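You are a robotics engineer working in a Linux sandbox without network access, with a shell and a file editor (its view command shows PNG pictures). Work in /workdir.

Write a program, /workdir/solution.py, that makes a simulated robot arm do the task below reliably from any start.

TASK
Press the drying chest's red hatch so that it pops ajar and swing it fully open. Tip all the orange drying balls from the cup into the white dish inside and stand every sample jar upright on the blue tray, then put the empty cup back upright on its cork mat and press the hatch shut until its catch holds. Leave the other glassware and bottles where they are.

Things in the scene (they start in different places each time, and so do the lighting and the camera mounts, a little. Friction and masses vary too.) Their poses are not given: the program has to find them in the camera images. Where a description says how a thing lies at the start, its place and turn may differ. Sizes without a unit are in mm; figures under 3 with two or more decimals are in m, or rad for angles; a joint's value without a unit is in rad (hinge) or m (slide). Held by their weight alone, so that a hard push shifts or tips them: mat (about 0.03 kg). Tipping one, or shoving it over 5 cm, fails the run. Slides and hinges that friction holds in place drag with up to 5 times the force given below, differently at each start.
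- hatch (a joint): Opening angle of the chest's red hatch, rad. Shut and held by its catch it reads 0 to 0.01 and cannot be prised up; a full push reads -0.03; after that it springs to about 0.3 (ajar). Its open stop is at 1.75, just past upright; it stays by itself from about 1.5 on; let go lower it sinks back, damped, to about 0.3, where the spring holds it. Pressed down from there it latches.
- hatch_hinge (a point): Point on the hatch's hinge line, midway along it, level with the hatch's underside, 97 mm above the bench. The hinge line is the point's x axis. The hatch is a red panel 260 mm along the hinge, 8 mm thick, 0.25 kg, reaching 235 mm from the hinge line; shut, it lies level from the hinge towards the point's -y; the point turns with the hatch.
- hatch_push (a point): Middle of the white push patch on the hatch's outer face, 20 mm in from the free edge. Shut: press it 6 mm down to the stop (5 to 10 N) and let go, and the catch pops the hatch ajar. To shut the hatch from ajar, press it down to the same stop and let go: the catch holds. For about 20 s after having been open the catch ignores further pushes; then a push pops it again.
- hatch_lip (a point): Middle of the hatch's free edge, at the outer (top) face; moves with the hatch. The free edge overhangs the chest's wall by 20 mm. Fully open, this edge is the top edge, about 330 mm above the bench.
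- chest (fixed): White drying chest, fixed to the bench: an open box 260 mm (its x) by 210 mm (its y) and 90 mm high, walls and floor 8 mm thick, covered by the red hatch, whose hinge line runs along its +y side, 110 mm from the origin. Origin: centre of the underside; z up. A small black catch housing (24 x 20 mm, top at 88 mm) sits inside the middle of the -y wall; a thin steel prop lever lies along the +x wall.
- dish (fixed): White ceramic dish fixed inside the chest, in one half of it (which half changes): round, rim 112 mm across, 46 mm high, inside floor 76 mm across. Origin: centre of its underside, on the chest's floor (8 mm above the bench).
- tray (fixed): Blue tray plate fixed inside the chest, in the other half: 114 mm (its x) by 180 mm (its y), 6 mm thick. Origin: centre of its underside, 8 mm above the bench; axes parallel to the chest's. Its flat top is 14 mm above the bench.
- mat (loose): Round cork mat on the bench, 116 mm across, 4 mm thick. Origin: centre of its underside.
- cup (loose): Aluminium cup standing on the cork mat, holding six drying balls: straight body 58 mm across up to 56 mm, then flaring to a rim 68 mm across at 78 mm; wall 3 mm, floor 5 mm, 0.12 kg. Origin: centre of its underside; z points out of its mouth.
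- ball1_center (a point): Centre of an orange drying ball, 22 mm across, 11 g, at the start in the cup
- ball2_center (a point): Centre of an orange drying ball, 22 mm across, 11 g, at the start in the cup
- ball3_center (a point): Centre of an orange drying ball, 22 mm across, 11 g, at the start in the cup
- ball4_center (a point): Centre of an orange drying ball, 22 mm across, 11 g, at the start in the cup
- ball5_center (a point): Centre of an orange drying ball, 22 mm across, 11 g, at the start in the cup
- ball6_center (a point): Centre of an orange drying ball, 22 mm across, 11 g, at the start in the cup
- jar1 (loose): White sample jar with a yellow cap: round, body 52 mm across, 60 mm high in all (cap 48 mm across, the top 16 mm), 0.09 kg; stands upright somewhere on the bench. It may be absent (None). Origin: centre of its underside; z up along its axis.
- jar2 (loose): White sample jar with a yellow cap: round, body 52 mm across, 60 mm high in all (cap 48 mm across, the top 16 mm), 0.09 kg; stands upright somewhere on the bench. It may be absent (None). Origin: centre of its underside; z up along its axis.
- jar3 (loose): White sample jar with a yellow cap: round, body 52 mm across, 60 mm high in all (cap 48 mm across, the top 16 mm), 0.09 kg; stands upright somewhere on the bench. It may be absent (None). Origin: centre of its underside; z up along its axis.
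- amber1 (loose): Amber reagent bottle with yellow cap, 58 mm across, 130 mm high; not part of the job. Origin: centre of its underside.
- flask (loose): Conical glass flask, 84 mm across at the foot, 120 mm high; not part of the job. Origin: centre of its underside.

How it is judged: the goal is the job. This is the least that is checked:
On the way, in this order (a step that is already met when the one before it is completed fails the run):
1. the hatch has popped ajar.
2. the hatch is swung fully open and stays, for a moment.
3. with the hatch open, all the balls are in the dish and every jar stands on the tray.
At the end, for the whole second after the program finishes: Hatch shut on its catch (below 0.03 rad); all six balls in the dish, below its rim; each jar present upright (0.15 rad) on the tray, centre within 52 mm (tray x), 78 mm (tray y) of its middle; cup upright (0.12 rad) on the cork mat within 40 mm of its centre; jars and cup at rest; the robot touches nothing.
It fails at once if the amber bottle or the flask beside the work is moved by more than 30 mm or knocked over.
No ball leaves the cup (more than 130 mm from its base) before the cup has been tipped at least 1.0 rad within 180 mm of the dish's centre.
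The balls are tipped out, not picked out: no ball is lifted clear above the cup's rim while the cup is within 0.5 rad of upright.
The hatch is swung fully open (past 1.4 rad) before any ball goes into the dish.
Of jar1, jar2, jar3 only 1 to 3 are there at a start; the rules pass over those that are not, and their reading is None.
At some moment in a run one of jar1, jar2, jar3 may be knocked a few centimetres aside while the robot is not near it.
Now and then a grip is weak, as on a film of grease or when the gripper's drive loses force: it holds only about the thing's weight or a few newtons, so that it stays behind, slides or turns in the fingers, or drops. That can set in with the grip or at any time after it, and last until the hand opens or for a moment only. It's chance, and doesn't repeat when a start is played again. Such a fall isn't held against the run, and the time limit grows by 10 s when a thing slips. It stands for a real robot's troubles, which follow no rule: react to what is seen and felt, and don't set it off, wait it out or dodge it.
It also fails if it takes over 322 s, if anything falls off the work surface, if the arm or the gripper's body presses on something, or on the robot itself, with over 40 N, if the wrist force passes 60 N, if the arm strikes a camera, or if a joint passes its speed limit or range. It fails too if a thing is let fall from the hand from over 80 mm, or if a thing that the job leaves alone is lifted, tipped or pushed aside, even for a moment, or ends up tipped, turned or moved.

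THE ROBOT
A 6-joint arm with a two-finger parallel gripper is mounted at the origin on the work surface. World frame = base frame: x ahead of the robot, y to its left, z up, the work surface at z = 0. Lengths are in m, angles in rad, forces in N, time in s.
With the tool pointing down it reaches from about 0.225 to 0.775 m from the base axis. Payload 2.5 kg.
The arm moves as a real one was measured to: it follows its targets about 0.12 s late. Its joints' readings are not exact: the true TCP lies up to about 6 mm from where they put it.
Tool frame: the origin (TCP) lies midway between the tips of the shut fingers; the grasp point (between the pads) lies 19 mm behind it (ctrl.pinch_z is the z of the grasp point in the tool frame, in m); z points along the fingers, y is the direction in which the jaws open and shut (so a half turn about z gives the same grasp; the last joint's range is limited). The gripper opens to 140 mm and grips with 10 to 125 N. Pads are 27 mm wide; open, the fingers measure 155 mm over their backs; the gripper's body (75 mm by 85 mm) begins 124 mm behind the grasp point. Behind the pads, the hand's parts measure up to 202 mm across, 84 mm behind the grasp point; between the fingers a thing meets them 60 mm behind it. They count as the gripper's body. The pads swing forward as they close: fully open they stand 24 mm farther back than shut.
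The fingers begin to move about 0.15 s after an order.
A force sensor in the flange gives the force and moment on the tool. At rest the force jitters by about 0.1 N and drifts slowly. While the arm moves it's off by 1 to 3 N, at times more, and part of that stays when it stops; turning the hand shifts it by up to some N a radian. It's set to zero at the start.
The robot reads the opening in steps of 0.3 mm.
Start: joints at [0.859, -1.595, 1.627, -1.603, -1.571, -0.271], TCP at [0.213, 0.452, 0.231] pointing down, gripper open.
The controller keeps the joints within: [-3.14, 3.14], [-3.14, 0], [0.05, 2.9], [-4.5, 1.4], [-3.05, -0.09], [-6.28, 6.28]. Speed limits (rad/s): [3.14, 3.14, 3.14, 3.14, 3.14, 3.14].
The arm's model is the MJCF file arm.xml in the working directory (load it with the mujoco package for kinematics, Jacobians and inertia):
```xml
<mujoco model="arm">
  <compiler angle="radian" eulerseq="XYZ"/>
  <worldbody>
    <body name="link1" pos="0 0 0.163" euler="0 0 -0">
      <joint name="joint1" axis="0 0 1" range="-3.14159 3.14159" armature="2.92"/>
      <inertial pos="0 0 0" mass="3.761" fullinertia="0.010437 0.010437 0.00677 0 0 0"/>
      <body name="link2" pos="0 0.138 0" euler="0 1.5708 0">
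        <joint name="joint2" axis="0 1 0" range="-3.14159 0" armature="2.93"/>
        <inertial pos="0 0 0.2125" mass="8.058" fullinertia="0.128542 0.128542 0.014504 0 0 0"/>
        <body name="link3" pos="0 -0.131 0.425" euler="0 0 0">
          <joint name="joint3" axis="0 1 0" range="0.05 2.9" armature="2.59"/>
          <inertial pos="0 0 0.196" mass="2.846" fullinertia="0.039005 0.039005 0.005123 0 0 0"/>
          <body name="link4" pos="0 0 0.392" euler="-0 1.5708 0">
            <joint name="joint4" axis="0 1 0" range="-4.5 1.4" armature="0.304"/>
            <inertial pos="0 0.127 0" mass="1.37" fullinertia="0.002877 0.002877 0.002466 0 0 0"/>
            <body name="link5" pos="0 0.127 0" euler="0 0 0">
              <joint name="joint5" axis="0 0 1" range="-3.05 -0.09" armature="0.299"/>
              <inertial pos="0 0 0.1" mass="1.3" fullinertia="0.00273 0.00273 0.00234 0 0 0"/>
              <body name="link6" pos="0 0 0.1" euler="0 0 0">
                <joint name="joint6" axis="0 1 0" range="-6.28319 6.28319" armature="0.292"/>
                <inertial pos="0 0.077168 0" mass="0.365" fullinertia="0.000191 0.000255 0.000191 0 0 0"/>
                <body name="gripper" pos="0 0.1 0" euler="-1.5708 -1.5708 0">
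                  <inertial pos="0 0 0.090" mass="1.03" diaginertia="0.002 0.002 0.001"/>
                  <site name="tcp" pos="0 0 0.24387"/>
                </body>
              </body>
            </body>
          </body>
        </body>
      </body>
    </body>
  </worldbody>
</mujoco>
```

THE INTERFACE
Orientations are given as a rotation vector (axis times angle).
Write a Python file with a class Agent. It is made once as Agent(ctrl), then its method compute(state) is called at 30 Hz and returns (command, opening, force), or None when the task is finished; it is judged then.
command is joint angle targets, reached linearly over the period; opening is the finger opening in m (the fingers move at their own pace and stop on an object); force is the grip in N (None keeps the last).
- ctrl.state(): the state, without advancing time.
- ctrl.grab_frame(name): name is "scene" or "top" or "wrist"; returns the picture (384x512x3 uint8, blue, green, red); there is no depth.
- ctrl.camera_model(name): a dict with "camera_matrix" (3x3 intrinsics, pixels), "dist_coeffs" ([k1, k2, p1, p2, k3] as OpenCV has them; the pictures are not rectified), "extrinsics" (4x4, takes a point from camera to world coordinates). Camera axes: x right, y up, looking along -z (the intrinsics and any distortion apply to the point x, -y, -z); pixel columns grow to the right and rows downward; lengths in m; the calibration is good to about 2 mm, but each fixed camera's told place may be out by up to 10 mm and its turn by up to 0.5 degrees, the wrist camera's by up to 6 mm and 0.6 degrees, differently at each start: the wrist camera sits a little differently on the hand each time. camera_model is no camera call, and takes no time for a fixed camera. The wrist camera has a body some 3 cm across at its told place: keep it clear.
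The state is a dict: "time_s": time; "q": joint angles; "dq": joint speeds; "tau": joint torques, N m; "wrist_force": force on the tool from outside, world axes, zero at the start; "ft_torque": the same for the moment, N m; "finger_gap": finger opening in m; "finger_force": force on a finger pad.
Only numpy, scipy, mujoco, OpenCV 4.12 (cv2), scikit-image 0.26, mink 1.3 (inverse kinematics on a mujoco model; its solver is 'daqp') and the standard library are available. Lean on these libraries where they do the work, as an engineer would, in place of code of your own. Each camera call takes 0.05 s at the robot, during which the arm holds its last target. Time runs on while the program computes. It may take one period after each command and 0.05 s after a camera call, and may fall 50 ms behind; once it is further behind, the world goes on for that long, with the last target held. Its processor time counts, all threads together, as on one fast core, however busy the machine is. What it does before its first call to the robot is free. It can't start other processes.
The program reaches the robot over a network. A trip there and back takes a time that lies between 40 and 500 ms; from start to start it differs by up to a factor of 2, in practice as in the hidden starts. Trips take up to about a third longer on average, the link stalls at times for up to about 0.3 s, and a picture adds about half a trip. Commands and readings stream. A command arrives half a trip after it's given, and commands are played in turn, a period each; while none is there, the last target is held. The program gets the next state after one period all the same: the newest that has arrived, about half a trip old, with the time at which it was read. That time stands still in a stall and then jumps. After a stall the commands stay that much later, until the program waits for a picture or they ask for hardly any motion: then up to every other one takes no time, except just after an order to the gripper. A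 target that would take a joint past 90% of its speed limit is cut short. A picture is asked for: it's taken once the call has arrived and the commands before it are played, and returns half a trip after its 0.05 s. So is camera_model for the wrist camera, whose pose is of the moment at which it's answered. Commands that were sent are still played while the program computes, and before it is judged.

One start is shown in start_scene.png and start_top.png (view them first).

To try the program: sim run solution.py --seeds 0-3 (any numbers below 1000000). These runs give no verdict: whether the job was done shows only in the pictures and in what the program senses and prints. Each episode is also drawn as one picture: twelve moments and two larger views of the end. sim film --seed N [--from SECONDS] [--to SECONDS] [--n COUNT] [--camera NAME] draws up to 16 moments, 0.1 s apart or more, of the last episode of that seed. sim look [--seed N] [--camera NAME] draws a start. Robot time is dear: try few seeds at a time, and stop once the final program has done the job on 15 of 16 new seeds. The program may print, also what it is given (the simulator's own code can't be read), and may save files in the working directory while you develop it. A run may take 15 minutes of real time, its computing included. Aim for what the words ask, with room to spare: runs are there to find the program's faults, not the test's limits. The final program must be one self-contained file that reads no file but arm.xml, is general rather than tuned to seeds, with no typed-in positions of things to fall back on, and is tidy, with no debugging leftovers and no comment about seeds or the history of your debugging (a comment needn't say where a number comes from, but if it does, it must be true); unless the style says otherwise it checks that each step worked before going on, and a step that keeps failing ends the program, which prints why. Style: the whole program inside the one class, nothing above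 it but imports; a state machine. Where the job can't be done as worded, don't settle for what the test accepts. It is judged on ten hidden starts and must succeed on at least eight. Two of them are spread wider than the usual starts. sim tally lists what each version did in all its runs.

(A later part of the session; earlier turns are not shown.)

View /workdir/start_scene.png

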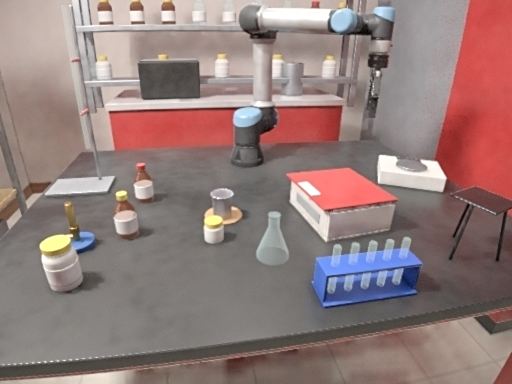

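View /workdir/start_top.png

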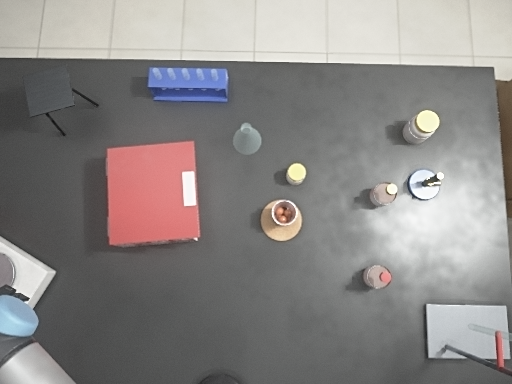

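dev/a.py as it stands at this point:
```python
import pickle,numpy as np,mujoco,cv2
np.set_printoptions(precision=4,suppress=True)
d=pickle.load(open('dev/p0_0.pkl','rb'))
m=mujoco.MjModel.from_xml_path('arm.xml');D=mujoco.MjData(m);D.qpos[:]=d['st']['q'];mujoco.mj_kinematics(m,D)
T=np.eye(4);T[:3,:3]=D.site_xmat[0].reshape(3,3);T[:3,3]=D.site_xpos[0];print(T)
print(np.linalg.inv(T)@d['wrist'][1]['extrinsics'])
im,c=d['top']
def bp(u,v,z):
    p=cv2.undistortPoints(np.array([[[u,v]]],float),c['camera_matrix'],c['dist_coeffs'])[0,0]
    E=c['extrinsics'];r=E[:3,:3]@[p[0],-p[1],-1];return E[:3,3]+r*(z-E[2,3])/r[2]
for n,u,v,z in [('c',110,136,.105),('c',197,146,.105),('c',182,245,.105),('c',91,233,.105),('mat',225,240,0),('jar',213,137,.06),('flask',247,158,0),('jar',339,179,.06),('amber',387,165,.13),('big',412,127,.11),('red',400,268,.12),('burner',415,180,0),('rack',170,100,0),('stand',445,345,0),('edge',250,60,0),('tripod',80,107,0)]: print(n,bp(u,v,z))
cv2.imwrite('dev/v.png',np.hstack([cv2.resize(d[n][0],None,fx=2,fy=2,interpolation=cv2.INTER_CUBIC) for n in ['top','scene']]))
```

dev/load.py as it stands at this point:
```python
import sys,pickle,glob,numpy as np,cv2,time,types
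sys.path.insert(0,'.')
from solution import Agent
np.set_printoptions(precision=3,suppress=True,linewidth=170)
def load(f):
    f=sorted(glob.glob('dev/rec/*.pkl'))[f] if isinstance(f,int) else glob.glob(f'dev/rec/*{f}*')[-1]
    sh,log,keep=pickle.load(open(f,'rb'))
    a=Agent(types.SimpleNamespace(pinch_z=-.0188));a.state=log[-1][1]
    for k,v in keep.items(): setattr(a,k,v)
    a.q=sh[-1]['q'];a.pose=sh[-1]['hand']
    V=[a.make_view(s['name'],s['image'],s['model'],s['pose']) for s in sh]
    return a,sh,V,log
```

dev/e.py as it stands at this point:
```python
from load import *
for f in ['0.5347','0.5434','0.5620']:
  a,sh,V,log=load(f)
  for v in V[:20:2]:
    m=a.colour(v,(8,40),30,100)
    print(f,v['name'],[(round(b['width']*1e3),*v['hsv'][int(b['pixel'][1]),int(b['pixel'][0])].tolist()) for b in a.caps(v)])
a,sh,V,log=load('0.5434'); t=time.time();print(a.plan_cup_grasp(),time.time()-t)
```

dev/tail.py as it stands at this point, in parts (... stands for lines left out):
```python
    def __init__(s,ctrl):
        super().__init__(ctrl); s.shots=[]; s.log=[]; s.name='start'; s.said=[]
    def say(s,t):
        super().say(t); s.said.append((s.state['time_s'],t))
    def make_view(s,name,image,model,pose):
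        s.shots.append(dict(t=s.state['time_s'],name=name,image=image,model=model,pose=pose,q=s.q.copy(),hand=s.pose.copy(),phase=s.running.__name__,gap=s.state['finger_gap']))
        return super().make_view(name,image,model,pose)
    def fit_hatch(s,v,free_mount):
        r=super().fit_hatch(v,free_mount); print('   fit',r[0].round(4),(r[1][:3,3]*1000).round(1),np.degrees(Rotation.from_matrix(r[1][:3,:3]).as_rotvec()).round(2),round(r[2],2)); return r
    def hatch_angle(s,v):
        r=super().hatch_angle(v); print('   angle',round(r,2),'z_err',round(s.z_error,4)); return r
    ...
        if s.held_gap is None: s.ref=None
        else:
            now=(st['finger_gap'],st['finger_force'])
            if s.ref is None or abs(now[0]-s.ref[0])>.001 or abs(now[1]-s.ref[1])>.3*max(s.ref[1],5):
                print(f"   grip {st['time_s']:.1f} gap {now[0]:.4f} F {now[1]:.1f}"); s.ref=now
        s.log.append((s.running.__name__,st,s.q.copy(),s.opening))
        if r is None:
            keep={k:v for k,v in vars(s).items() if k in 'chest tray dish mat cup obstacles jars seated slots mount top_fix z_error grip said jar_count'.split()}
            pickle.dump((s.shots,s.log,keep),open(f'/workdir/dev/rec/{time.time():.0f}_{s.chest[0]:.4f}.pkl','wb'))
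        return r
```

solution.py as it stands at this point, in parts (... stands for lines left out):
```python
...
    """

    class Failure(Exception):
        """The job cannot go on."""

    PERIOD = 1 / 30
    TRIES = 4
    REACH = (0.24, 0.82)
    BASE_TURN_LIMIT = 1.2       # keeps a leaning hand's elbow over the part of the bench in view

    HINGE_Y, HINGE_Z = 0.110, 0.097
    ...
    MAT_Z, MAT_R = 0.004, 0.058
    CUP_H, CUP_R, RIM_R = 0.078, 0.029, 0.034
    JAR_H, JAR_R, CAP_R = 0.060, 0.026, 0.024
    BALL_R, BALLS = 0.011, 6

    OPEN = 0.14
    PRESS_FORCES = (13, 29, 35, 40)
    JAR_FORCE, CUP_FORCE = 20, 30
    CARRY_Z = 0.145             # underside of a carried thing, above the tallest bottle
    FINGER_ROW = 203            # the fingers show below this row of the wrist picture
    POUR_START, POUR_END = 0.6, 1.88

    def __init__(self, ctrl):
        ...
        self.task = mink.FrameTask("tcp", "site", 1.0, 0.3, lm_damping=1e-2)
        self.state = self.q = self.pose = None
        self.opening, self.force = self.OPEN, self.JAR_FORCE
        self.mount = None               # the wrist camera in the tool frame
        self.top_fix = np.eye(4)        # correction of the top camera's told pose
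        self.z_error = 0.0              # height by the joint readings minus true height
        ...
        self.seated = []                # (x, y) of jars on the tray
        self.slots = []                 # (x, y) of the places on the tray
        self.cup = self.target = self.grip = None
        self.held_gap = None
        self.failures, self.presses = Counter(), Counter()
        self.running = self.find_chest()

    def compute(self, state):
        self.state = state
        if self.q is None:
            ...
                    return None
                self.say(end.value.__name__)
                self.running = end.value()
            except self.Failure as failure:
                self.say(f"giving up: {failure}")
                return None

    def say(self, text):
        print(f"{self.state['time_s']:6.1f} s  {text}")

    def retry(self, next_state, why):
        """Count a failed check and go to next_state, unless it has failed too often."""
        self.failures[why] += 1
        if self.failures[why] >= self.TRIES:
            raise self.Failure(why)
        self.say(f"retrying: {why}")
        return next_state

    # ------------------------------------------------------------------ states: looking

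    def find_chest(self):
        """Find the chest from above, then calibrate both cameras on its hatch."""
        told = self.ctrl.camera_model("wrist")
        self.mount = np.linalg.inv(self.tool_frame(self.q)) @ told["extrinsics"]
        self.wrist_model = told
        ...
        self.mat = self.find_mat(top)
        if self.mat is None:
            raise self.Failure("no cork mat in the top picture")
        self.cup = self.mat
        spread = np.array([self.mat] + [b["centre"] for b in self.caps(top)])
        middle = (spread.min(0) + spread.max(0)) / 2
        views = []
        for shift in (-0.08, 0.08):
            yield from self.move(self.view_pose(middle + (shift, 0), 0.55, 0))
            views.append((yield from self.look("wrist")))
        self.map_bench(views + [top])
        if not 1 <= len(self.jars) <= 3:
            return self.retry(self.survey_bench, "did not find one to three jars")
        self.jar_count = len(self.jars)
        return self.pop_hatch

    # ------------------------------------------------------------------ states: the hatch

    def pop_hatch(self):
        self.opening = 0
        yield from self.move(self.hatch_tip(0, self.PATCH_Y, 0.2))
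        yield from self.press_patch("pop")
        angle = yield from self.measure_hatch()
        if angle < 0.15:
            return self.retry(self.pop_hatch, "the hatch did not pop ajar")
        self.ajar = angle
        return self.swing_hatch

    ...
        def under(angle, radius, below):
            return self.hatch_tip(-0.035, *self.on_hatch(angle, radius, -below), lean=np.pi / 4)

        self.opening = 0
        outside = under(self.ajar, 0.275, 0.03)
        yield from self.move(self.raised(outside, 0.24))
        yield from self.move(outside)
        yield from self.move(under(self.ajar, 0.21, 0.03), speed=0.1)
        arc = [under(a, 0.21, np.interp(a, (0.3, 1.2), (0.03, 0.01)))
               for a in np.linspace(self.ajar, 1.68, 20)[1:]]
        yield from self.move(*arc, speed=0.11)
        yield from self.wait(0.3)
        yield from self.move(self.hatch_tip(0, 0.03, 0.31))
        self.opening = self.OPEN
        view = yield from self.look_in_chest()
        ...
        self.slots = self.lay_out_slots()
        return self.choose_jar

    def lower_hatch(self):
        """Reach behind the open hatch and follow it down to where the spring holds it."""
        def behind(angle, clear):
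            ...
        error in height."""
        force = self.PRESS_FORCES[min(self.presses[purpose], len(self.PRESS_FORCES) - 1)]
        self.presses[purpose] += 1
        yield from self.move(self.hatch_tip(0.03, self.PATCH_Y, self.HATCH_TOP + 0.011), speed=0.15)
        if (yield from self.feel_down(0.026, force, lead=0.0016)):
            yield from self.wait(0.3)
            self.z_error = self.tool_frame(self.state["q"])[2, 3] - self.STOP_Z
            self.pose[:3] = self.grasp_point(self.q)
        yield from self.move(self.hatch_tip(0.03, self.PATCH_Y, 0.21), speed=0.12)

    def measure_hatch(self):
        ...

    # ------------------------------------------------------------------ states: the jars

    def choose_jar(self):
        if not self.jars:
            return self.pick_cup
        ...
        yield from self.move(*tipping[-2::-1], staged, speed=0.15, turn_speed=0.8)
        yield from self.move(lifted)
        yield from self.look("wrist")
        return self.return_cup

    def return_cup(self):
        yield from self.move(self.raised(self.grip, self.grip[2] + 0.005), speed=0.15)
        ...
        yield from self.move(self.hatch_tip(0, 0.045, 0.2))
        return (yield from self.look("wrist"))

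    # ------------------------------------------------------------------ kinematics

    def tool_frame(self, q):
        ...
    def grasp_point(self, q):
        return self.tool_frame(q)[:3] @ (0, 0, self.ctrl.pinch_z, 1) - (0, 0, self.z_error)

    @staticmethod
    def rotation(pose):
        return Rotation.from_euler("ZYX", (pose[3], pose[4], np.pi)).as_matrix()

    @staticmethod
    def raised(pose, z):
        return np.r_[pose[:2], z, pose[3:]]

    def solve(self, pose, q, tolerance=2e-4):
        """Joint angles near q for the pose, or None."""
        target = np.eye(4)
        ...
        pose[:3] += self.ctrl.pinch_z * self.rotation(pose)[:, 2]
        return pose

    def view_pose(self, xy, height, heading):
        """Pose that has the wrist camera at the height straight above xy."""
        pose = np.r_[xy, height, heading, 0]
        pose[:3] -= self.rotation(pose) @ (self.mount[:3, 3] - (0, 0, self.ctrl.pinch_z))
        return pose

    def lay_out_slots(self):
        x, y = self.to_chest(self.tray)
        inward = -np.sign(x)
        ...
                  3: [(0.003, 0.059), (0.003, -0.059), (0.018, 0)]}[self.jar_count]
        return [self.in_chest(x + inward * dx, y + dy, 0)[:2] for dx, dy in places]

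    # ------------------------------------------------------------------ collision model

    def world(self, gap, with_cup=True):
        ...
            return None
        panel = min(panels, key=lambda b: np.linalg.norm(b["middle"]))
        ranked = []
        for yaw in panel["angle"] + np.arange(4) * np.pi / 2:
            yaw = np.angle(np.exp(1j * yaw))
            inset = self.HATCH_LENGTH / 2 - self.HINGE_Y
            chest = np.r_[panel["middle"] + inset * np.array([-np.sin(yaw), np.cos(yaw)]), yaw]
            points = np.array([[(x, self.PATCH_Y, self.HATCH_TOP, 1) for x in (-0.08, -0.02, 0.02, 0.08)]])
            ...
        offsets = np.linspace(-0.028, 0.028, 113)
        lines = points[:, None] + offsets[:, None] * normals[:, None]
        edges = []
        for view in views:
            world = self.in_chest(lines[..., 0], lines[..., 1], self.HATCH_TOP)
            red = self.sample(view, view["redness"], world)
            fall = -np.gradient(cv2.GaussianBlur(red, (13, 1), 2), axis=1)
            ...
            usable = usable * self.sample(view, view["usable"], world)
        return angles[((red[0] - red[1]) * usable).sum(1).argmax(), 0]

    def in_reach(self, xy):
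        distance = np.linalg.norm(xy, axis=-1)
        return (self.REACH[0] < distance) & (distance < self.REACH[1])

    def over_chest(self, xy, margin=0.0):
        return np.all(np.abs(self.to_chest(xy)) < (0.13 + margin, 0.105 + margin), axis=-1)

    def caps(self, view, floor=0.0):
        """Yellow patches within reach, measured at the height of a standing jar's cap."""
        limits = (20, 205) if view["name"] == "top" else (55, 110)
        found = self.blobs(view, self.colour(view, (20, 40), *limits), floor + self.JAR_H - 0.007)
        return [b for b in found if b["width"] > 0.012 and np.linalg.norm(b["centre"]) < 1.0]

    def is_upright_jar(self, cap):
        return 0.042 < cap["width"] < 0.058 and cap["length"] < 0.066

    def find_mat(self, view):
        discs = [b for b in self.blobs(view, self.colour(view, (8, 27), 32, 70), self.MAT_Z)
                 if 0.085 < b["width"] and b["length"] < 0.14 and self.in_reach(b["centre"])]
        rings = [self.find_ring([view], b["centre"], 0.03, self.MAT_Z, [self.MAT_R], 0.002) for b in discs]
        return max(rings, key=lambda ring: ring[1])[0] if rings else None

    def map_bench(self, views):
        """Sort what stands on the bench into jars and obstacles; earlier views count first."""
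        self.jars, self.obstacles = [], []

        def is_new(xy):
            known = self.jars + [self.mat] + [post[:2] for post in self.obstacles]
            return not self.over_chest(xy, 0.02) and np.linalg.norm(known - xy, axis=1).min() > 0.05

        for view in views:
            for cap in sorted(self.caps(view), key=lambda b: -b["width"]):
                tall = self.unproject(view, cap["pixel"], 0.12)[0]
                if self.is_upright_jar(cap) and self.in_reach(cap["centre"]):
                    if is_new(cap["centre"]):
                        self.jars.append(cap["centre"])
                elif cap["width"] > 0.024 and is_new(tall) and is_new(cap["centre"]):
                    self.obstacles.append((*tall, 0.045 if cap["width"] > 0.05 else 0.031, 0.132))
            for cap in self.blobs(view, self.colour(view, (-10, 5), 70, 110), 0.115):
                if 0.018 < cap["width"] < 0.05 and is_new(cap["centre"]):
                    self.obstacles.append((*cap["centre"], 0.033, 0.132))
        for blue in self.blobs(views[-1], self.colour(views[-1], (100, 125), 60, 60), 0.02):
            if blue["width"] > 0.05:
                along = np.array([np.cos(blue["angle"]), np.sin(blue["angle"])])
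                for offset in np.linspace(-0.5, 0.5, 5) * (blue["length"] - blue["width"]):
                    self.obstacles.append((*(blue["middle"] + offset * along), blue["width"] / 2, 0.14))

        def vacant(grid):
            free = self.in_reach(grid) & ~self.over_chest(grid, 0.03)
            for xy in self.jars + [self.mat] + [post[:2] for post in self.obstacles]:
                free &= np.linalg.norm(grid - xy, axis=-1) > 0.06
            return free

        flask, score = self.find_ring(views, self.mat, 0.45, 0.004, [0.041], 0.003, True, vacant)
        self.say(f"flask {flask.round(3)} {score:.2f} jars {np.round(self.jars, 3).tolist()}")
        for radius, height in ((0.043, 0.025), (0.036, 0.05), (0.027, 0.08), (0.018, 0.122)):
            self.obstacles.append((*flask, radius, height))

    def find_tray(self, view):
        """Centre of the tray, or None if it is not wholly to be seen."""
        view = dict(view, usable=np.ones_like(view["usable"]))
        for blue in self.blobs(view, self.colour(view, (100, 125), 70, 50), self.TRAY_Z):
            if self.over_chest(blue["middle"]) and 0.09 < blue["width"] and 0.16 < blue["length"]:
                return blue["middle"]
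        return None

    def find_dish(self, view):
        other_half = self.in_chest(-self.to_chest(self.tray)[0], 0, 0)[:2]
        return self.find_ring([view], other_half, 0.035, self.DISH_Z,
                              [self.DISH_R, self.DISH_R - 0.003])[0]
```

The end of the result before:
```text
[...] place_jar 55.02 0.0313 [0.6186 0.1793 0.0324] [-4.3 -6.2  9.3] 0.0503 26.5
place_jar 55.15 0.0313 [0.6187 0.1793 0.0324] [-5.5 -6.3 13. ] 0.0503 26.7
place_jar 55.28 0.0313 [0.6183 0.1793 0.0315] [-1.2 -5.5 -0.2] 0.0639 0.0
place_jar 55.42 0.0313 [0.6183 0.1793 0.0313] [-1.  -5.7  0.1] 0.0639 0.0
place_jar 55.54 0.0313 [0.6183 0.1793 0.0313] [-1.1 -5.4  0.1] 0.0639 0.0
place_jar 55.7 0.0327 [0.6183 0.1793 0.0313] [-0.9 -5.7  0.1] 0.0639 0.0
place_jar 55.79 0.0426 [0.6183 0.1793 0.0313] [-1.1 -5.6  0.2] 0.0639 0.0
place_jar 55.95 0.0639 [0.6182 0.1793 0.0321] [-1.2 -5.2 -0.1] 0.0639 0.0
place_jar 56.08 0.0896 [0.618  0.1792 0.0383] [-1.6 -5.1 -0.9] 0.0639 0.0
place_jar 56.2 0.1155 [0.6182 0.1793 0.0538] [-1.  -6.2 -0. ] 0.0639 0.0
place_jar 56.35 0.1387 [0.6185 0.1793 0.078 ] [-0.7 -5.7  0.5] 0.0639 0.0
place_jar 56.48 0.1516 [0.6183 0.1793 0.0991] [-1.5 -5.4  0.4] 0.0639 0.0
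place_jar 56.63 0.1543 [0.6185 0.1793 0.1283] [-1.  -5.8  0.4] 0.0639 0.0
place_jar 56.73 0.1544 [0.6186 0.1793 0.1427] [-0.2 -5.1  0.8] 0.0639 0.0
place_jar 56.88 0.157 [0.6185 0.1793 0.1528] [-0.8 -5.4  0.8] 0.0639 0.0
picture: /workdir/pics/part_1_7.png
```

```bash
cd /workdir; cp solution.py dev/v1_solution.py; python - <<'E'
import re
s=open('solution.py').read()
def between(a,b,new):
    global s
    i=s.index(a); j=s.index(b,i); s=s[:i]+new+s[j:]
def rep(a,b):
    global s
    assert a in s,a
    s=s.replace(a,b)

rep('''        """The job cannot go on."""
''','''        """The job cannot go on."""

    class Upset(Exception):
        """A motion was cut short; its arguments are the state that deals with it and why."""
''')
rep("    BASE_TURN_LIMIT = 1.2       # keeps a leaning hand's elbow over the part of the bench in view","    BASE_TURN_LIMIT = 1.15      # keeps the wrist of a leaning hand over the surveyed bench")
rep("(13, 29, 35, 40)","(28, 34, 40)")
between("        self.mount = None ","        self.failures,",'''        self.wrist_model = self.first_top = None
        self.mount = None               # the wrist camera in the tool frame
        self.top_fix = np.eye(4)        # correction of the top camera's told pose
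        self.z_error = 0.0              # height by the joint readings minus true height
        self.chest = None               # (x, y, yaw)
        self.ajar = None                # angle at which the spring holds the hatch
        self.tray = self.dish = self.mat = self.cup = None
        self.bench_middle = None
        self.obstacles = []             # (x, y, radius, height) of things to be left alone
        self.jars = []                  # (x, y) of jars still to be put on the tray
        self.seated = []                # (x, y) of jars on the tray
        self.false_jars = []            # (x, y) of yellow patches that proved to be no jar
        self.jar_count = 0
        self.searched = False           # the bench has been searched since the last jar was moved
        self.target = self.lying = None  # the jar in work and, if it lies, the heading of its cap
        self.grip = None                # hand pose of the latest grasp
        self.hold = None                # how the cup sits in the hand, see cup_pose
        self.held_gap = None
        self.firm_at = 0.0              # when the grip last had its force
''')
rep('''            except self.Failure as failure:
                self.say(f"giving up: {failure}")
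                return None
''','''            except self.Upset as upset:
                self.running = self.recover(*upset.args)
            except self.Failure as failure:
                self.say(f"giving up: {failure}")
                return None
''')
between("    def retry(","    # ------------------------------------------------------------------ states: looking",'''    def retry(self, next_state, why):
        """Count a failed check and go to next_state, unless it has failed too often."""
        self.failures[why] += 1
        if self.failures[why] >= self.TRIES:
            raise self.Failure(why)
        self.say(f"retrying: {why}")
        return next_state

    def recover(self, next_state, why):
        yield
        return self.retry(next_state, why)

''')
between("        self.cup = self.mat\n","    # ------------------------------------------------------------------ states: the hatch",'''        self.cup = self.mat
        spread = np.array([self.mat] + [cap["centre"] for cap in self.caps(top)])
        self.bench_middle = (spread.min(0) + spread.max(0)) / 2
        views = yield from self.look_over_bench()
        self.map_bench(views + [top])
        return self.pop_hatch

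''')
rep('''        self.opening = 0
        yield from self.move(self.hatch_tip(0, self.PATCH_Y, 0.2))
        yield from self.press_patch("pop")
        angle = yield from self.measure_hatch()
        if angle < 0.15:
            return self.retry(self.pop_hatch, "the hatch did not pop ajar")
        self.ajar = angle
''','''        self.opening = 0
        yield from self.move(self.hatch_tip(0, self.PATCH_Y, 0.2))
        yield from self.press_patch("pop")
        self.ajar = yield from self.measure_hatch()
        if self.ajar < 0.15:
            return self.retry(self.pop_hatch, "the hatch did not pop ajar")
''')
between("        yield from self.move(self.hatch_tip(0, 0.03, 0.31))","    def lower_hatch",'''        yield from self.move(self.hatch_tip(0, 0.03, 0.35))
        yield from self.wait(0.8)
        view = yield from self.look("wrist")
        if not self.colour(view, (100, 125), 70, 50).any() or self.find_tray(view) is None:
            yield from self.wait(3)
            return self.retry(self.swing_hatch, "the hatch did not stay open")
        return self.survey_chest

    def survey_chest(self):
        view = yield from self.look_in_chest()
        self.tray = self.find_tray(view)
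        if self.tray is None:
            return self.retry(self.survey_chest, "cannot make out the tray")
        self.dish = self.find_dish(view)
        return self.check_tray

''')
rep('''not self.colour(view, (100, 125), 70, 50).any() or ''','')
rep('''        yield from self.move(self.hatch_tip(0, 0.03, 0.35))
''','''        yield from self.move(self.hatch_tip(0, 0.03, 0.35))
        self.opening = self.OPEN
''')
rep("hatch_tip(0.03, self.PATCH_Y","hatch_tip(0, self.PATCH_Y")
rep("feel_down(0.026, force, lead=0.0016)","feel_down(0.028, force, lead=0.0018)")
rep("            self.pose[:3] = self.grasp_point(self.q)\n","            self.pose[:3] = self.grasp_point(self.q)\n")

between("    def choose_jar","    def view_pose" if False else "    # ------------------------------------------------------------------ kinematics",'''    def check_tray(self):
        """See which jars stand on the tray and choose what to do next."""
        view = yield from self.look_in_chest()
        inside = [cap for cap in self.caps(view, self.TRAY_Z) if self.over_chest(cap["centre"])]
        self.seated = [cap["centre"] for cap in inside if self.is_seated(cap)]
        strays = [cap["centre"] for cap in inside if not self.is_seated(cap)]
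        self.jars = strays + sorted((xy for xy in self.jars if not self.over_chest(xy)),
                                    key=lambda xy: np.linalg.norm(xy - self.chest[:2]))
        if self.jars and len(self.seated) < 3:
            if self.free_slot() is None:
                self.seated.sort(key=lambda xy: abs(self.to_chest(xy)[1]))
                self.jars.insert(0, self.seated.pop(0))
            self.target = self.jars.pop(0)
            return self.find_jar
        if len(self.seated) < 3 and not self.searched:
            return self.search_bench
        if len(self.seated) < max(self.jar_count, 1):
            return self.retry(self.search_bench, "a jar is nowhere to be seen")
        return self.check_cup

    def search_bench(self):
        views = yield from self.look_over_bench()
        yield from self.move(self.hatch_tip(0, 0, 0.25))
        views.append((yield from self.look("top")))
        self.jars = []
        for view in views:
            for cap in self.loose_caps(view):
                if not self.is_near(cap["centre"], self.jars + self.false_jars, 0.045):
                    self.jars.append(cap["centre"])
        self.searched = True
        return self.check_tray

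    def find_jar(self):
        """Look straight down at the jar, which may have been moved or have fallen."""
        self.searched = False
        for _ in range(3):
            view = yield from self.look_down_at(self.target)
            caps = self.loose_caps(view, self.floor_at(self.target))
            cap = self.nearest(caps, self.target, 0.11)
            if cap is None:
                self.false_jars.append(self.target)
                return self.check_tray
            moved = np.linalg.norm(cap["centre"] - self.target)
            self.target = cap["centre"]
            if moved < 0.025:
                break
        others = [other["centre"] for other in caps if other is not cap]
        self.jars = others + [xy for xy in self.jars if np.linalg.norm(xy - self.target) > 0.08
                              and not self.is_near(xy, others, 0.045)]
        self.jar_count = max(self.jar_count, len(self.seated) + 1)
        if self.is_upright_jar(cap):
            return self.pick_jar
        self.target, self.lying = self.lying_jar(view, cap)
        return self.right_jar

    def pick_jar(self):
        floor = self.floor_at(self.target)
        options = [(np.r_[self.target, floor + height, self.front + turn, 0], gap,
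                    0.002 * abs(turn) + 0.3 * (height - 0.032) + 0.6 * (0.08 - gap))
                   for height, gap, turn in product((0.032, 0.046, 0.058), (0.08, 0.064),
                                                    np.radians(np.arange(-90, 90, 15)))]
        if not (yield from self.grasp(*self.best_pose(options), self.JAR_FORCE, self.JAR_R)):
            return self.retry(self.find_jar, "no firm grip on the jar")
        return self.place_jar

    def place_jar(self):
        height = self.grip[2] - self.floor_at(self.target)
        carry = self.CARRY_Z + height
        yield from self.move(self.raised(self.pose, carry), speed=0.2, watch=self.watch_jar)
        yield from self.move(np.r_[self.free_slot(), carry, self.front, 0], watch=self.watch_jar)
        view = yield from self.look("wrist")
        slid = self.jar_slide(view, self.CARRY_Z + self.JAR_H)
        yield from self.set_down(self.raised(self.pose, self.TRAY_Z + height), slid, 0.064,
                                 self.watch_jar)
        self.failures["no firm grip on the jar"] = 0
        return self.check_tray

    def right_jar(self):
        """Take a lying jar with a leaning hand and stand it on a free spot of the bench.
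        Where there is no room to lean, only lay it there."""
        height = self.floor_at(self.target) + self.JAR_R + 0.006
        options = []
        for lean, flip, gap in product((0.785, 0.6, 0.95, 0), (0, 1), (0.08, 0.064)):
            heading = self.front + self.wrap(self.lying + flip * np.pi - self.front)
            cost = 0.03 * abs(lean - 0.785) + 0.6 * (0.08 - gap) + 0.02 * (lean == 0)
            options.append((np.r_[self.target, height, heading, -lean if flip else lean], gap, cost))
        if not (yield from self.grasp(*self.best_pose(options), self.JAR_FORCE, self.JAR_R)):
            return self.retry(self.find_jar, "no firm grip on the fallen jar")
        lean = self.grip[4] - np.sign(self.grip[4]) * np.pi / 2
        yield from self.move(self.raised(self.pose, 0.19), speed=0.15, watch=self.watch_jar)
        spot, gap = self.best_pose([(np.r_[xy, 0.031, self.front + turn, lean], 0.08, 0.002 * abs(turn))
                                    for xy, turn in product(self.free_spots(), np.linspace(-3, 3, 13))])
        yield from self.move(self.raised(spot, 0.19), watch=self.watch_jar)
        yield from self.set_down(spot, 0.004, gap, self.watch_jar)
        self.target = spot[:2]
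        return self.retry(self.find_jar, "a jar had fallen over")

    def watch_jar(self):
        if self.state["finger_gap"] < self.held_gap - 0.012:
            raise self.Upset(self.let_go, "the jar slipped out of the fingers")

    def let_go(self):
        self.held_gap, self.searched = None, False
        yield from self.move(self.raised(self.pose, max(self.pose[2], 0.2)), speed=0.2)
        yield from self.move(np.r_[self.pose[:4], 0])
        return self.check_tray

    # ------------------------------------------------------------------ states: the cup

    def check_cup(self):
        """Find the mat and the cup, and see whether the cup has still to be emptied or moved."""
        view = yield from self.look_down_at(self.mat)
        self.mat, _ = self.find_ring([view], self.mat, 0.03, self.MAT_Z, [self.MAT_R])
        self.cup, score = self.find_rim(view, self.mat, 0.07)
        if score < self.RIM_SCORE:
            return self.retry(self.check_cup, "the cup is not standing by its mat")
        if np.linalg.norm(self.cup - self.mat) > 0.025:
            view = yield from self.look_down_at(self.cup)
            self.cup, _ = self.find_rim(view, self.cup, 0.02)
        self.cup_is_full = bool(self.find_balls(view, self.cup, 0.022, self.MAT_Z + 0.016))
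        if self.cup_is_full or np.linalg.norm(self.cup - self.mat) > 0.028:
            return self.pick_cup
        return self.check_dish

    def pick_cup(self):
        """Take the cup below its flare, with a leaning hand that can make the whole pour."""
        options = [(np.r_[self.cup, self.MAT_Z + height, self.front + turn, -np.radians(lean)], gap,
                    0.002 * abs(turn) + 0.0006 * (55 - lean) + 0.6 * (0.086 - gap))
                   for (lean, height), gap, turn in product(
                       ((55, 0.035), (45, 0.032), (38, 0.030)), (0.086, 0.074),
                       np.radians(np.arange(-195, 210, 15)))]
        world = self.world(2 * self.CUP_R, with_cup=False)

        def can_pour(pose, q):
            hold = (pose[2] - self.MAT_Z, 0, pose[4])
            path = self.route(pose, q, self.pour_poses(pose, hold))
            return path is not None and self.clearance(world, path) > 0.004

        pose, gap = self.best_pose(options, with_cup=False, check=can_pour)
        self.hold = np.array([pose[2] - self.MAT_Z, 0, pose[4]])
        if not (yield from self.grasp(pose, gap, self.CUP_FORCE, self.CUP_R)):
            return self.retry(self.check_cup, "no firm grip on the cup")
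        self.failures["cup lifts"] += 1
        if self.failures["cup lifts"] > 6:
            raise self.Failure("the cup keeps needing to be taken again")
        return self.pour if self.cup_is_full else self.return_cup

    def pour(self):
        lifted, staged, *tipping = self.pour_poses(self.grip, self.hold)
        yield from self.move(lifted, speed=0.15, watch=self.watch_cup)
        yield from self.check_hold()
        yield from self.move(staged, speed=0.22, turn_speed=1.1, watch=self.watch_cup)
        yield from self.check_hold()
        yield from self.move(*tipping[:2], speed=0.12, turn_speed=0.6, watch=self.watch_cup)
        yield from self.move(*tipping[2:], speed=0.05, turn_speed=0.25, watch=self.watch_cup)
        yield from self.wait(0.7)
        return self.return_cup

    def return_cup(self):
        """Go back along the pour and stand the cup on its mat, however it sits in the hand."""
        lifted, *pouring = self.pour_poses(self.grip, self.hold)
        passed = [pose for pose in pouring[::-1] if pose[4] < self.pose[4]]
        if passed:
            yield from self.move(*passed, speed=0.15, turn_speed=0.9, watch=self.watch_cup_lost)
        if np.linalg.norm(self.pose[:2] - lifted[:2]) < 0.005:
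            lifted[2] = max(self.pose[2], self.grip[2] + 0.03)
        yield from self.move(lifted, watch=self.watch_cup_lost)
        view = yield from self.look("wrist")
        self.watch_cup_lost()
        hold = self.measure_hold(view)
        slipped = self.has_slipped(hold)
        hold = hold if slipped else self.hold
        places = (self.mat, (self.mat + self.cup) / 2, self.cup)
        spot, gap = self.best_pose(
            [(self.cup_pose(np.r_[xy, self.MAT_Z], self.grip[3] + turn, 0, hold), gap,
              0.01 * abs(turn) + 0.3 * np.linalg.norm(xy - self.mat) + 0.6 * (0.086 - gap))
             for xy, turn, gap in product(places, (0, -0.4, 0.4, -0.9, 0.9), (0.086, 0.074))
             if np.linalg.norm(xy - self.mat) < 0.029], with_cup=False)
        yield from self.move(self.raised(spot, max(self.pose[2], spot[2] + 0.02)),
                             watch=self.watch_cup_lost)
        yield from self.set_down(spot, 0.006 * slipped, gap, self.watch_cup_lost)
        return self.check_cup

    def check_dish(self):
        aside = 0.02 * self.failures["not all the balls are in the dish"]
        view = yield from self.look_down_at(self.dish + (aside, 0))
        if len(self.find_balls(view, self.dish, 0.045, 0.024)) < self.BALLS:
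            return self.retry(self.check_dish, "not all the balls are in the dish")
        view = yield from self.look_in_chest()
        if sum(map(self.is_seated, self.caps(view, self.TRAY_Z))) < self.jar_count:
            return self.retry(self.check_tray, "a jar has left its place on the tray")
        return self.lower_hatch

    def check_hold(self):
        view = yield from self.look("wrist")
        self.watch_cup()
        if self.has_slipped(self.measure_hold(view)):
            raise self.Upset(self.return_cup, "the cup slid in the fingers")

    def has_slipped(self, hold):
        return bool(np.any(np.abs(hold - self.hold) > (0.006, 0.006, 0.13)))

    def watch_cup(self):
        self.watch_cup_lost()
        if self.state["finger_force"] > 0.35 * self.force:
            self.firm_at = self.state["time_s"]
        if self.state["time_s"] > self.firm_at + 0.12 or self.state["finger_gap"] > self.held_gap + 0.003:
            raise self.Upset(self.return_cup, "the grip on the cup went weak")

    def watch_cup_lost(self):
        if self.state["finger_gap"] < self.held_gap - 0.012:
            raise self.Upset(self.let_go, "the cup slipped out of the fingers")

    def cup_pose(self, base, heading, tip, hold):
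        """Hand pose for the cup's underside at base, tipped towards the heading. The hold
        is the grasp point's height in the cup, its offset towards the heading, and the
        hand's lean at which the cup is upright."""
        height, ahead, upright = hold
        turn = Rotation.from_euler("ZY", (heading, tip))
        return np.r_[base + turn.apply((ahead, 0, height)), heading, upright + tip]

    def pour_poses(self, grip, hold):
        """Poses from the lifted cup to the tipped one, whose lip stays low over the dish."""
        dish_x, dish_y = self.to_chest(self.dish)
        poses = [self.raised(grip, self.CARRY_Z + hold[0]),
                 self.cup_pose(self.in_chest(dish_x, dish_y, self.CARRY_Z), self.front, self.POUR_START, hold)]
        for tip in np.linspace(1.0, self.POUR_END, 12):
            lip = self.in_chest(dish_x, dish_y + 0.010, self.DISH_Z + 0.009 + max(0, 0.05 / np.tan(tip)))
            base = lip - Rotation.from_euler("ZY", (self.front, tip)).apply((self.RIM_R, 0, self.CUP_H))
            poses.append(self.cup_pose(base, self.front, tip, hold))
        return poses

    # ------------------------------------------------------------------ grasping

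    def way_out(self, pose):
        """Poses that take the open hand from a grasp up to travelling height."""
        back = pose.copy()
        back[:3] -= 0.06 * self.rotation(pose)[:, 2]
        return [back, self.raised(back, 0.19)]

    def best_pose(self, options, with_cup=True, check=None):
        """Of (pose, opening, cost) options, the reachable one with the most room."""
        worlds = {gap: self.world(gap, with_cup) for gap in {option[1] for option in options}}
        paths, ranked = {}, []
        for pose, gap, cost in options:
            key = pose.tobytes()
            if key not in paths:
                back, above = self.way_out(pose)
                start = self.route(self.pose, self.q, [above], step=3)
                rest = None if start is None else self.route(above, start[-1], [back, pose])
                paths[key] = None if rest is None else np.r_[start[1:], rest]
            path = paths[key]
            if path is not None and (pose[4] == 0 or np.abs(path[-1, 0]) < self.BASE_TURN_LIMIT):
                room = self.clearance(worlds[gap], path)
                if room > 0:
                    ranked.append((room - cost - 2 * max(0, 0.006 - room), pose, gap, path[-1]))
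        for _, pose, gap, q in sorted(ranked, key=lambda entry: -entry[0]):
            if check is None or check(pose, q):
                return pose, gap
        raise self.Failure("there is no room for the hand")

    def grasp(self, pose, gap, force, radius):
        """Close on a round thing; back off if it is not firmly in the fingers."""
        back, above = self.way_out(pose)
        self.opening, self.grip = gap, pose.copy()
        yield from self.move(above)
        yield from self.move(back, speed=0.2)
        yield from self.move(pose, speed=0.08, watch=self.bump_watch())
        yield from self.settle()
        self.opening, self.force = 0, force
        yield from self.wait_for_fingers(lambda now: now < gap - 0.003)
        self.held_gap, self.firm_at = self.state["finger_gap"], self.state["time_s"]
        if abs(self.held_gap - 2 * radius) < 0.006 and self.state["finger_force"] > 0.5 * force:
            return True
        yield from self.release(gap)
        return False

    def set_down(self, pose, doubt, gap, watch):
        """Lower the held thing by feel, from doubt higher than usual, and let go."""
        bump = self.bump_watch()
        yield from self.move(self.raised(pose, pose[2] + 0.005 + doubt), speed=0.12,
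                             watch=lambda: (watch(), bump()))
        yield from self.feel_down(0.014 + 2 * doubt, force=4, lead=0.0013)
        yield from self.release(gap)

    def release(self, gap):
        self.opening, self.held_gap = gap, None
        yield from self.wait_for_fingers(lambda now: now > gap - 0.002)
        yield from self.move(*self.way_out(self.pose), speed=0.18)

    def bump_watch(self):
        """A watch that cuts a descent short when the hand meets something."""
        rest = self.state["wrist_force"][2]

        def watch():
            if self.state["wrist_force"][2] - rest > 15:
                raise self.Upset(self.back_off, "the hand met something on the way down")
        return watch

    def back_off(self):
        self.q = np.array(self.state["q"])
        self.pose[:3] = self.grasp_point(self.q)
        yield from self.release(max(self.opening, self.state["finger_gap"] + 0.014))
        return self.let_go

    def wait_for_fingers(self, arrived):
        """Wait until the fingers are at rest at an opening that satisfies arrived."""
        deadline = self.state["time_s"] + 3
        gap, since = self.state["finger_gap"], self.state["time_s"]
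        while self.state["time_s"] < deadline:
            yield
            if abs(self.state["finger_gap"] - gap) > 0.0005:
                gap, since = self.state["finger_gap"], self.state["time_s"]
            elif arrived(gap) and self.state["time_s"] > since + 0.2:
                return

    # ------------------------------------------------------------------ motion

    def move(self, *poses, speed=0.35, turn_speed=1.6, watch=None):
        """Move smoothly through the poses, calling watch in every period."""
        path = self.route(self.pose, self.q, poses)
        if path is None:
            raise self.Failure(f"cannot reach {np.round(poses[-1], 2)}")
        dense = self.interpolate(self.pose, poses)
        steps = np.diff(dense, axis=0)
        times = np.max([np.linalg.norm(steps[:, :3], axis=1) / speed,
                        np.linalg.norm(steps[:, 3:], axis=1) / turn_speed,
                        np.abs(np.diff(path, axis=0)).max(1) / 1.7], axis=0)
        if times.sum() < 1e-3:
            return
        times = np.r_[0, np.cumsum(times + 1e-4)]
        cruise = np.ones(int(times[-1] / self.PERIOD) + 1)
        progress = np.cumsum(np.convolve(cruise, np.hanning(17)))
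        for row in CubicSpline(times, np.c_[path, dense])(progress / progress[-1] * times[-1]):
            self.q, self.pose = row[:6], row[6:]
            yield
            if watch:
                watch()
        self.pose = dense[-1]

    def feel_down(self, depth, force, lead):
        """Go down until the wrist feels the force. The target stays within lead of the
        measured height, which bounds the force however late the readings are."""
        yield from self.settle()
        rest = []
        for _ in range(5):
            rest.append(self.state["wrist_force"][2])
            yield
        floor = self.pose[2] - depth
        deadline = self.state["time_s"] + 25
        while (felt := self.state["wrist_force"][2] - np.mean(rest)) < force:
            height = self.grasp_point(self.state["q"])[2]
            if height < floor + 0.0003 or self.state["time_s"] > deadline:
                return False
            if felt > 8:
                lead += 0.0004 * self.PERIOD
            self.pose[2] = max(floor, self.pose[2] - 0.008 * self.PERIOD, height - lead)
            self.q = self.solve(self.pose, self.q, tolerance=1e-5)
            yield
        return True

    def wait(self, seconds):
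        for _ in range(round(seconds / self.PERIOD)):
            yield

    def settle(self):
        for _ in range(75):
            if np.abs(self.state["q"] - self.q).max() < 0.0006:
                return
            yield

    def look_down_at(self, xy):
        if self.over_chest(xy):
            return (yield from self.look_in_chest(self.to_chest(xy)[0]))
        self.opening = self.OPEN
        heading = np.arctan2(xy[1], xy[0]) - 0.7
        yield from self.move(self.view_pose(xy, 0.41, heading))
        return (yield from self.look("wrist"))

    def look_in_chest(self, x=0.0):
        self.opening = self.OPEN
        yield from self.move(self.hatch_tip(x, 0.05, 0.2))
        return (yield from self.look("wrist"))

    def look_over_bench(self):
        self.opening = self.OPEN
        views = []
        for shift in (-0.08, 0.08):
            yield from self.move(self.view_pose(self.bench_middle + (shift, 0), 0.55, 0))
            views.append((yield from self.look("wrist")))
        return views

''')
rep("        self.held_gap = None\n        self.firm_at","        self.cup_is_full = True\n        self.held_gap = None\n        self.firm_at")
rep("    POUR_START, POUR_END","    RIM_SCORE = 0.35            # share of a standing cup's rim that must show as an edge\n    POUR_START, POUR_END")
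rep('''    @staticmethod
    def raised(''','''    @staticmethod
    def wrap(angle):
        return (angle + np.pi) % (2 * np.pi) - np.pi

    @staticmethod
    def raised(''')
rep('''        for yaw in panel["angle"] + np.arange(4) * np.pi / 2:
            yaw = np.angle(np.exp(1j * yaw))
''','''        for yaw in self.wrap(panel["angle"] + np.arange(4) * np.pi / 2):
''')
between("    def lay_out_slots","    # ------------------------------------------------------------------ collision model",'''    # ------------------------------------------------------------------ places

    @staticmethod
    def is_near(xy, places, distance):
        return any(np.linalg.norm(xy - place[:2]) < distance for place in places)

    def in_reach(self, xy):
        distance = np.linalg.norm(xy, axis=-1)
        return (self.REACH[0] < distance) & (distance < self.REACH[1])

    def over_chest(self, xy, margin=0.0):
        return np.all(np.abs(self.to_chest(xy)) < (0.13 + margin, 0.105 + margin), axis=-1)

    def floor_at(self, xy):
        return self.TRAY_Z if self.over_chest(xy) else 0.0

    def free_slot(self):
        """Where the next jar goes: the tray's two ends first, then its middle."""
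        x, y = self.to_chest(self.tray)
        for along, insets in ((0.059, (0.004,)), (-0.059, (0.004,)), (0, (0.018, 0.024, 0.002))):
            places = [self.in_chest(x - np.sign(x) * inset, y + along + shift, 0)[:2]
                      for inset, shift in product(insets, (0,) if along else (0, -0.005, 0.005))]
            for room in (0.007, 0.003):
                for xy in places:
                    if not self.is_near(xy, self.seated, 2 * self.JAR_R + room):
                        return xy
        return None

    def free_spots(self):
        """A few places on the surveyed bench that are far from everything on it."""
        grid = self.bench_middle + np.mgrid[-0.2:0.15:0.03, -0.15:0.25:0.03].reshape(2, -1).T
        grid = grid[(np.abs(np.linalg.norm(grid, axis=1) - 0.53) < 0.12) & ~self.over_chest(grid, 0.09)]
        taken = np.array([place[:2] for place in self.obstacles + self.jars + [self.mat, self.cup]])
        room = np.linalg.norm(grid[:, None] - taken, axis=2).min(1)
        return grid[np.argsort(-room)[:8:3]]

''')
between("    def in_reach(self, xy):\n        distance = np.linalg.norm(xy, axis=-1)\n        return (self.REACH[0] < distance) & (distance < self.REACH[1])\n\n    def over_chest(self, xy, margin=0.0):\n        return np.all(np.abs(self.to_chest(xy)) < (0.13 + margin, 0.105 + margin), axis=-1)\n\n    def caps","    def find_mat",'''    def caps(self, view, floor=0.0):
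        """Yellow patches, measured at the height of a standing jar's cap. Each is cut out at
        half its own saturation, which copes with both glare and reflections."""
        least, brightness = (20, 200) if view["name"] == "top" else (30, 80)
        mask = self.colour(view, (20, 40), least, brightness)
        count, labels, stats, _ = cv2.connectedComponentsWithStats(np.uint8(mask))
        saturation = view["hsv"][..., 1]
        mask = np.zeros_like(mask)
        for label in np.flatnonzero(stats[1:, cv2.CC_STAT_AREA] > 30) + 1:
            patch = labels == label
            peak = np.percentile(saturation[patch], 85)
            if peak > 1.6 * least:
                mask |= patch & (saturation > 0.5 * peak)
        found = self.blobs(view, mask, floor + self.JAR_H - 0.007)
        return [cap for cap in found if cap["width"] > 0.011 and cap["length"] > 0.022
                and np.linalg.norm(cap["centre"]) < 1.0]

    def loose_caps(self, view, floor=0.0):
        """Caps of jars, standing or lying, that are not yet on the tray."""
        return [cap for cap in self.caps(view, floor)
                if 0.038 < cap["length"] < 0.066 and self.in_reach(cap["centre"])
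                and self.floor_at(cap["centre"]) == floor
                and not self.is_near(cap["centre"], self.seated + [self.cup], 0.035)
                and not self.is_near(self.unproject(view, cap["pixel"], 0.12)[0], self.obstacles, 0.028)]

    @staticmethod
    def is_upright_jar(cap):
        return 0.041 < cap["width"] < 0.058 and cap["length"] < 0.066

    def is_seated(self, cap):
        off_centre = np.abs(self.to_chest(cap["centre"]) - self.to_chest(self.tray))
        return self.is_upright_jar(cap) and bool(np.all(off_centre < (0.036, 0.072)))

    def lying_jar(self, view, cap):
        """Centre of a lying jar and the heading from its foot to its cap."""
        axis_z = self.floor_at(cap["centre"]) + self.JAR_R
        centre = self.unproject(view, cap["pixel"], axis_z + 0.008)[0]
        red = view["image"][..., 2].astype(np.float32)
        ranked = []
        for heading in cap["angle"] + np.array([-1, 1]) * np.pi / 2:
            along, across = np.array([[np.cos(heading), np.sin(heading)], [-np.sin(heading), np.cos(heading)]])
            lines = np.array([[np.r_[centre - back * along + side * reach * across, axis_z]
                               for back, side in product(np.linspace(0.016, 0.046, 8), (-1, 1))]
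                              for reach in (0.019, 0.032)])
            inside, outside = self.sample(view, red, lines)
            ranked.append((np.abs(inside - outside).mean(), heading, *(centre - 0.022 * along)))
        _, heading, *middle = max(ranked)
        return np.array(middle), heading

    def jar_slide(self, view, cap_z):
        """How far the held jar's cap is below cap_z, judged by its size in the picture."""
        view = dict(view, usable=np.ones_like(view["usable"]))
        caps = self.caps(view, cap_z - self.JAR_H + 0.007)
        cap = self.nearest([cap for cap in caps if cap["width"] > 0.038], self.pose[:2], 0.02)
        if cap is None:
            return 0.025
        slid = (view["pose"][2, 3] - cap_z) * (2 * self.CAP_R / cap["width"] - 1)
        return float(np.clip(slid + 0.004, 0, 0.04)) if slid > 0.003 else 0.0

    def find_rim(self, view, near, within):
        return self.find_ring([view], near, within, self.MAT_Z + self.CUP_H,
                              [self.RIM_R, self.RIM_R - 0.003])

    def measure_hold(self, view):
        """The hold (see cup_pose) for which the cup's rim best matches the picture."""
        grey = np.log(view["image"].astype(np.float32).mean(2) + 10)
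        turn = Rotation.from_euler("z", self.pose[3]).as_matrix().astype(np.float32)
        around = np.linspace(0, 2 * np.pi, 32, endpoint=False)
        best = self.hold
        for ranges in (np.s_[-0.012:0.03:0.002, -0.016:0.017:0.002, -0.48:1.0:0.04],
                       np.s_[-0.003:0.0031:0.00075, -0.003:0.0031:0.00075, -0.08:0.081:0.016]):
            holds = best + np.mgrid[ranges].reshape(3, -1).T
            height, ahead, upright = holds.T[..., None]
            tip = self.pose[4] - upright
            shades = []
            for radius in (self.RIM_R + 0.0015, self.RIM_R - 0.0015, self.RIM_R - 0.0045):
                x, z = radius * np.cos(around) - ahead, self.CUP_H - height
                points = np.stack(np.broadcast_arrays(x * np.cos(tip) + z * np.sin(tip), radius * np.sin(around),
                                                      z * np.cos(tip) - x * np.sin(tip)), -1)
                shades.append(self.sample(view, grey, points @ turn.T + self.pose[:3]))
            contrast = np.sqrt(np.abs(np.diff(shades, axis=0))).mean((0, 2))
            best = holds[contrast.argmax()]
        return best

    def find_balls(self, view, centre, within, z):
        """Centres of the orange balls near centre, taken to lie at the height z."""
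        ticks = np.arange(-within - 0.015, within + 0.015, 0.001)
        grid = np.stack(np.broadcast_arrays(centre[0] + ticks, centre[1] + ticks[:, None], z), -1)
        orange = self.sample(view, np.float32(self.colour(view, (4, 19), 85, 50)), grid)
        disc = cv2.getStructuringElement(cv2.MORPH_ELLIPSE, (19, 19)).astype(np.float32)
        allowed = np.linalg.norm(grid[..., :2] - centre, axis=-1) < within
        balls = []
        while len(balls) < self.BALLS:
            fill = cv2.filter2D(orange, -1, disc / disc.sum(), borderType=cv2.BORDER_CONSTANT) * allowed
            row, column = np.unravel_index(fill.argmax(), fill.shape)
            if fill[row, column] < 0.55:
                break
            balls.append(grid[row, column, :2])
            cv2.circle(orange, (int(column), int(row)), 11, 0, -1)
        return balls

''')
rep('''        count, labels, stats, _ =''','''        _, labels, stats, _ =''')
between("        def is_new(xy):","        for view in views:\n            for cap in sorted",'''        def is_new(xy):
            return not (self.over_chest(xy, 0.02) or self.is_near(xy, self.jars + [self.mat] + self.obstacles, 0.05))

''')
between("        flask, score =","    def find_tray",'''        scores = []
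        for _ in range(2):      # a near tie counts as a second flask
            flask, score = self.find_ring(views, self.mat, 0.45, 0.004, [0.041], 0.003, True, vacant)
            scores.append(score)
            if score > 0.75 * scores[0]:
                for radius, height in ((0.043, 0.025), (0.036, 0.05), (0.027, 0.08), (0.018, 0.122)):
                    self.obstacles.append((*flask, radius, height))

''')
rep("    BALL_R, BALLS = 0.011, 6","    BALLS = 6")
open('solution.py','w').write(s)

s=open('dev/tail.py').read()
i=s.index("    def lay_out_slots");j=s.index("    def compute")
s=s[:i]+'''    def best_pose(s,o,with_cup=True,check=None):
        p,g=super().best_pose(o,with_cup,check); b,a=s.way_out(p); q=s.route(s.pose,s.q,[a,b,p])
        print('   pose',p.round(3),g,'room',round(s.clearance(s.world(g,with_cup),q[1:]),3)); return p,g
    def measure_hold(s,v):
        r=super().measure_hold(v); print('   hold',(r-s.hold).round(3)); return r
    def jar_slide(s,v,z):
        r=super().jar_slide(v,z)
        if r: print('   slide',round(r,4))
        return r
    def find_balls(s,*a):
        r=super().find_balls(*a); print('   balls',len(r)); return r
    def find_rim(s,*a):
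        r=super().find_rim(*a); print('   rim',(r[0]-s.mat).round(3),round(r[1],2)); return r
'''+s[j:]
s=s.replace("slots mount","hold bench_middle mount").replace("super().say(t); s.said","(0 if t in ('check_tray','find_jar','pick_jar','place_jar','survey_bench','survey_chest','pop_hatch','swing_hatch','latch_hatch','pick_cup','check_cup') else super().say(t)); s.said")
s=s.replace("if s.ref is None or abs","if s.ref is None: s.ref=now\n            if abs").replace("print('   fit'","free_mount and print('   fit'")
open('dev/tail.py','w').write(s)
E
cat > dev/e.py <<'E'
from load import *
for f in ['0.5617','0.5574','0.5434','0.5347']:
  a,sh,V,log=load(f)
  fr=a.find_ring
  def spy(*k):
      r=fr(*k)
      if len(k)>6: print('  flask',r)
      return r
  a.find_ring=spy; top=dict(V[0],pose=a.top_fix@V[0]['pose']); a.map_bench(V[4:6]+[top]); print(f,np.array(a.jars).tolist(),len(a.obstacles))
  for s,v in zip(sh,V):
    a.pose=s['hand']
    if s['phase']=='pour':
        a.hold=np.array([.035,0,a.grip[4]]);t=time.time();print(' hold',a.measure_hold(v)-a.hold,time.time()-t)
    if s['phase']=='place_jar' and s['gap']<.06:
        vv=dict(v,usable=v['usable']*0+1);print(' slide',a.jar_slide(v,.205),[(round(c['width'],4),round(c['length'],4),c['centre']-a.pose[:2]) for c in a.caps(vv,.152)])
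    elif s['phase']=='place_jar': print(' seated',[(a.is_seated(c),a.to_chest(c['centre'])) for c in a.caps(v,.014)])
    if s['phase'] in('pick_cup','return_cup'):
        print(' rim',a.find_rim(v,a.mat,.07),'far',a.find_rim(v,a.mat+(.0,.12),.03)[1],len(a.find_balls(v,a.cup,.022,.02)),len(a.find_balls(v,a.dish,.045,.024)))
E
python dev/e.py
```

```text
  flask (array([ 0.706, -0.06 ]), np.float64(0.2847660810012694))
  flask (array([ 0.517, -0.513]), np.float64(0.10096078140967037))
0.5617 [[0.5295995801594858, -0.2705890588142311]] 18
 slide 0.011566270505080347 [(np.float64(0.046), np.float64(0.0496), array([ 0.   , -0.001]))]
 seated [(True, array([-0.061,  0.001]))]
 rim (array([ 0.54 , -0.119]), np.float64(0.5924631776106919)) far 0.04954757971325256 5 0
 hold [ 0.001 -0.003  0.   ] 0.3023567199707031
 hold [ 0.004 -0.002  0.816] 0.2744417190551758
 hold [ 0.006 -0.002  0.   ] 0.26424336433410645
 hold [ 0.002 -0.004 -0.008] 0.24047017097473145
 rim (array([ 0.539, -0.119]), np.float64(0.5692444357381777)) far 0.04749215158616918 0 2
 rim (array([ 0.471, -0.19 ]), np.float64(0.0)) far 0.0 0 6
  flask (array([ 0.739, -0.134]), np.float64(0.38995039425285605))
  flask (array([ 0.547, -0.488]), np.float64(0.11554526860751811))
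0.5574 [[0.6972190253428188, 0.018153386499580933]] 18
 slide 0.0 [(np.float64(0.0488), np.float64(0.0497), array([-0.002, -0.002]))]
 seated [(True, array([0.061, 0.   ]))]
 rim (array([ 0.497, -0.19 ]), np.float64(0.6103199734202303)) far 0.047788189397898584 6 0
 hold [-0.002 -0.001 -0.024] 0.2906155586242676
 hold [-0.004 -0.012  1.008] 0.26124048233032227
 hold [ 0.005 -0.002 -0.016] 0.260573148727417
 hold [-0.004  0.    -0.056] 0.26787519454956055
 rim (array([ 0.496, -0.19 ]), np.float64(0.5548699390251581)) far 0.044856787004031555 0 0
 rim (array([ 0.42 , -0.267]), np.float64(0.0)) far 0.0 0 6
  flask (array([ 0.717, -0.075]), np.float64(0.2957635052318812))
  flask (array([ 0.603, -0.081]), np.float64(0.1695651908761451))
0.5434 [[0.5488981501332946, -0.025562767319740498], [0.47543035491942526, -0.44384002664938027], [0.564993046172443, -0.3791016446320936]] 17
 slide 0.0 [(np.float64(0.0483), np.float64(0.0488), array([-0.001, -0.002]))]
 seated [(True, array([0.062, 0.06 ]))]
 slide 0.0 [(np.float64(0.0631), np.float64(0.0661), array([0.   , 0.009]))]
 seated [(True, array([0.062, 0.06 ])), (True, array([ 0.062, -0.06 ]))]
 slide 0.0 [(np.float64(0.0525), np.float64(0.0634), array([-0.001,  0.   ])), (np.float64(0.0259), np.float64(0.0266), array([ 0.002, -0.069]))]
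 seated [(True, array([0.062, 0.06 ])), (True, array([0.048, 0.   ])), (True, array([ 0.062, -0.059]))]
 rim (array([ 0.546, -0.188]), np.float64(0.5217902014766359)) far 0.07977741961254875 5 0
  flask (array([ 0.768, -0.034]), np.float64(0.2028968943975667))
  flask (array([ 0.612, -0.124]), np.float64(0.12672567659499934))
0.5347 [[0.6216546531116353, -0.2053534129904237], [0.6925011531353243, -0.10251201914913337], [0.49097772239987225, -0.33923637621277825]] 18
```

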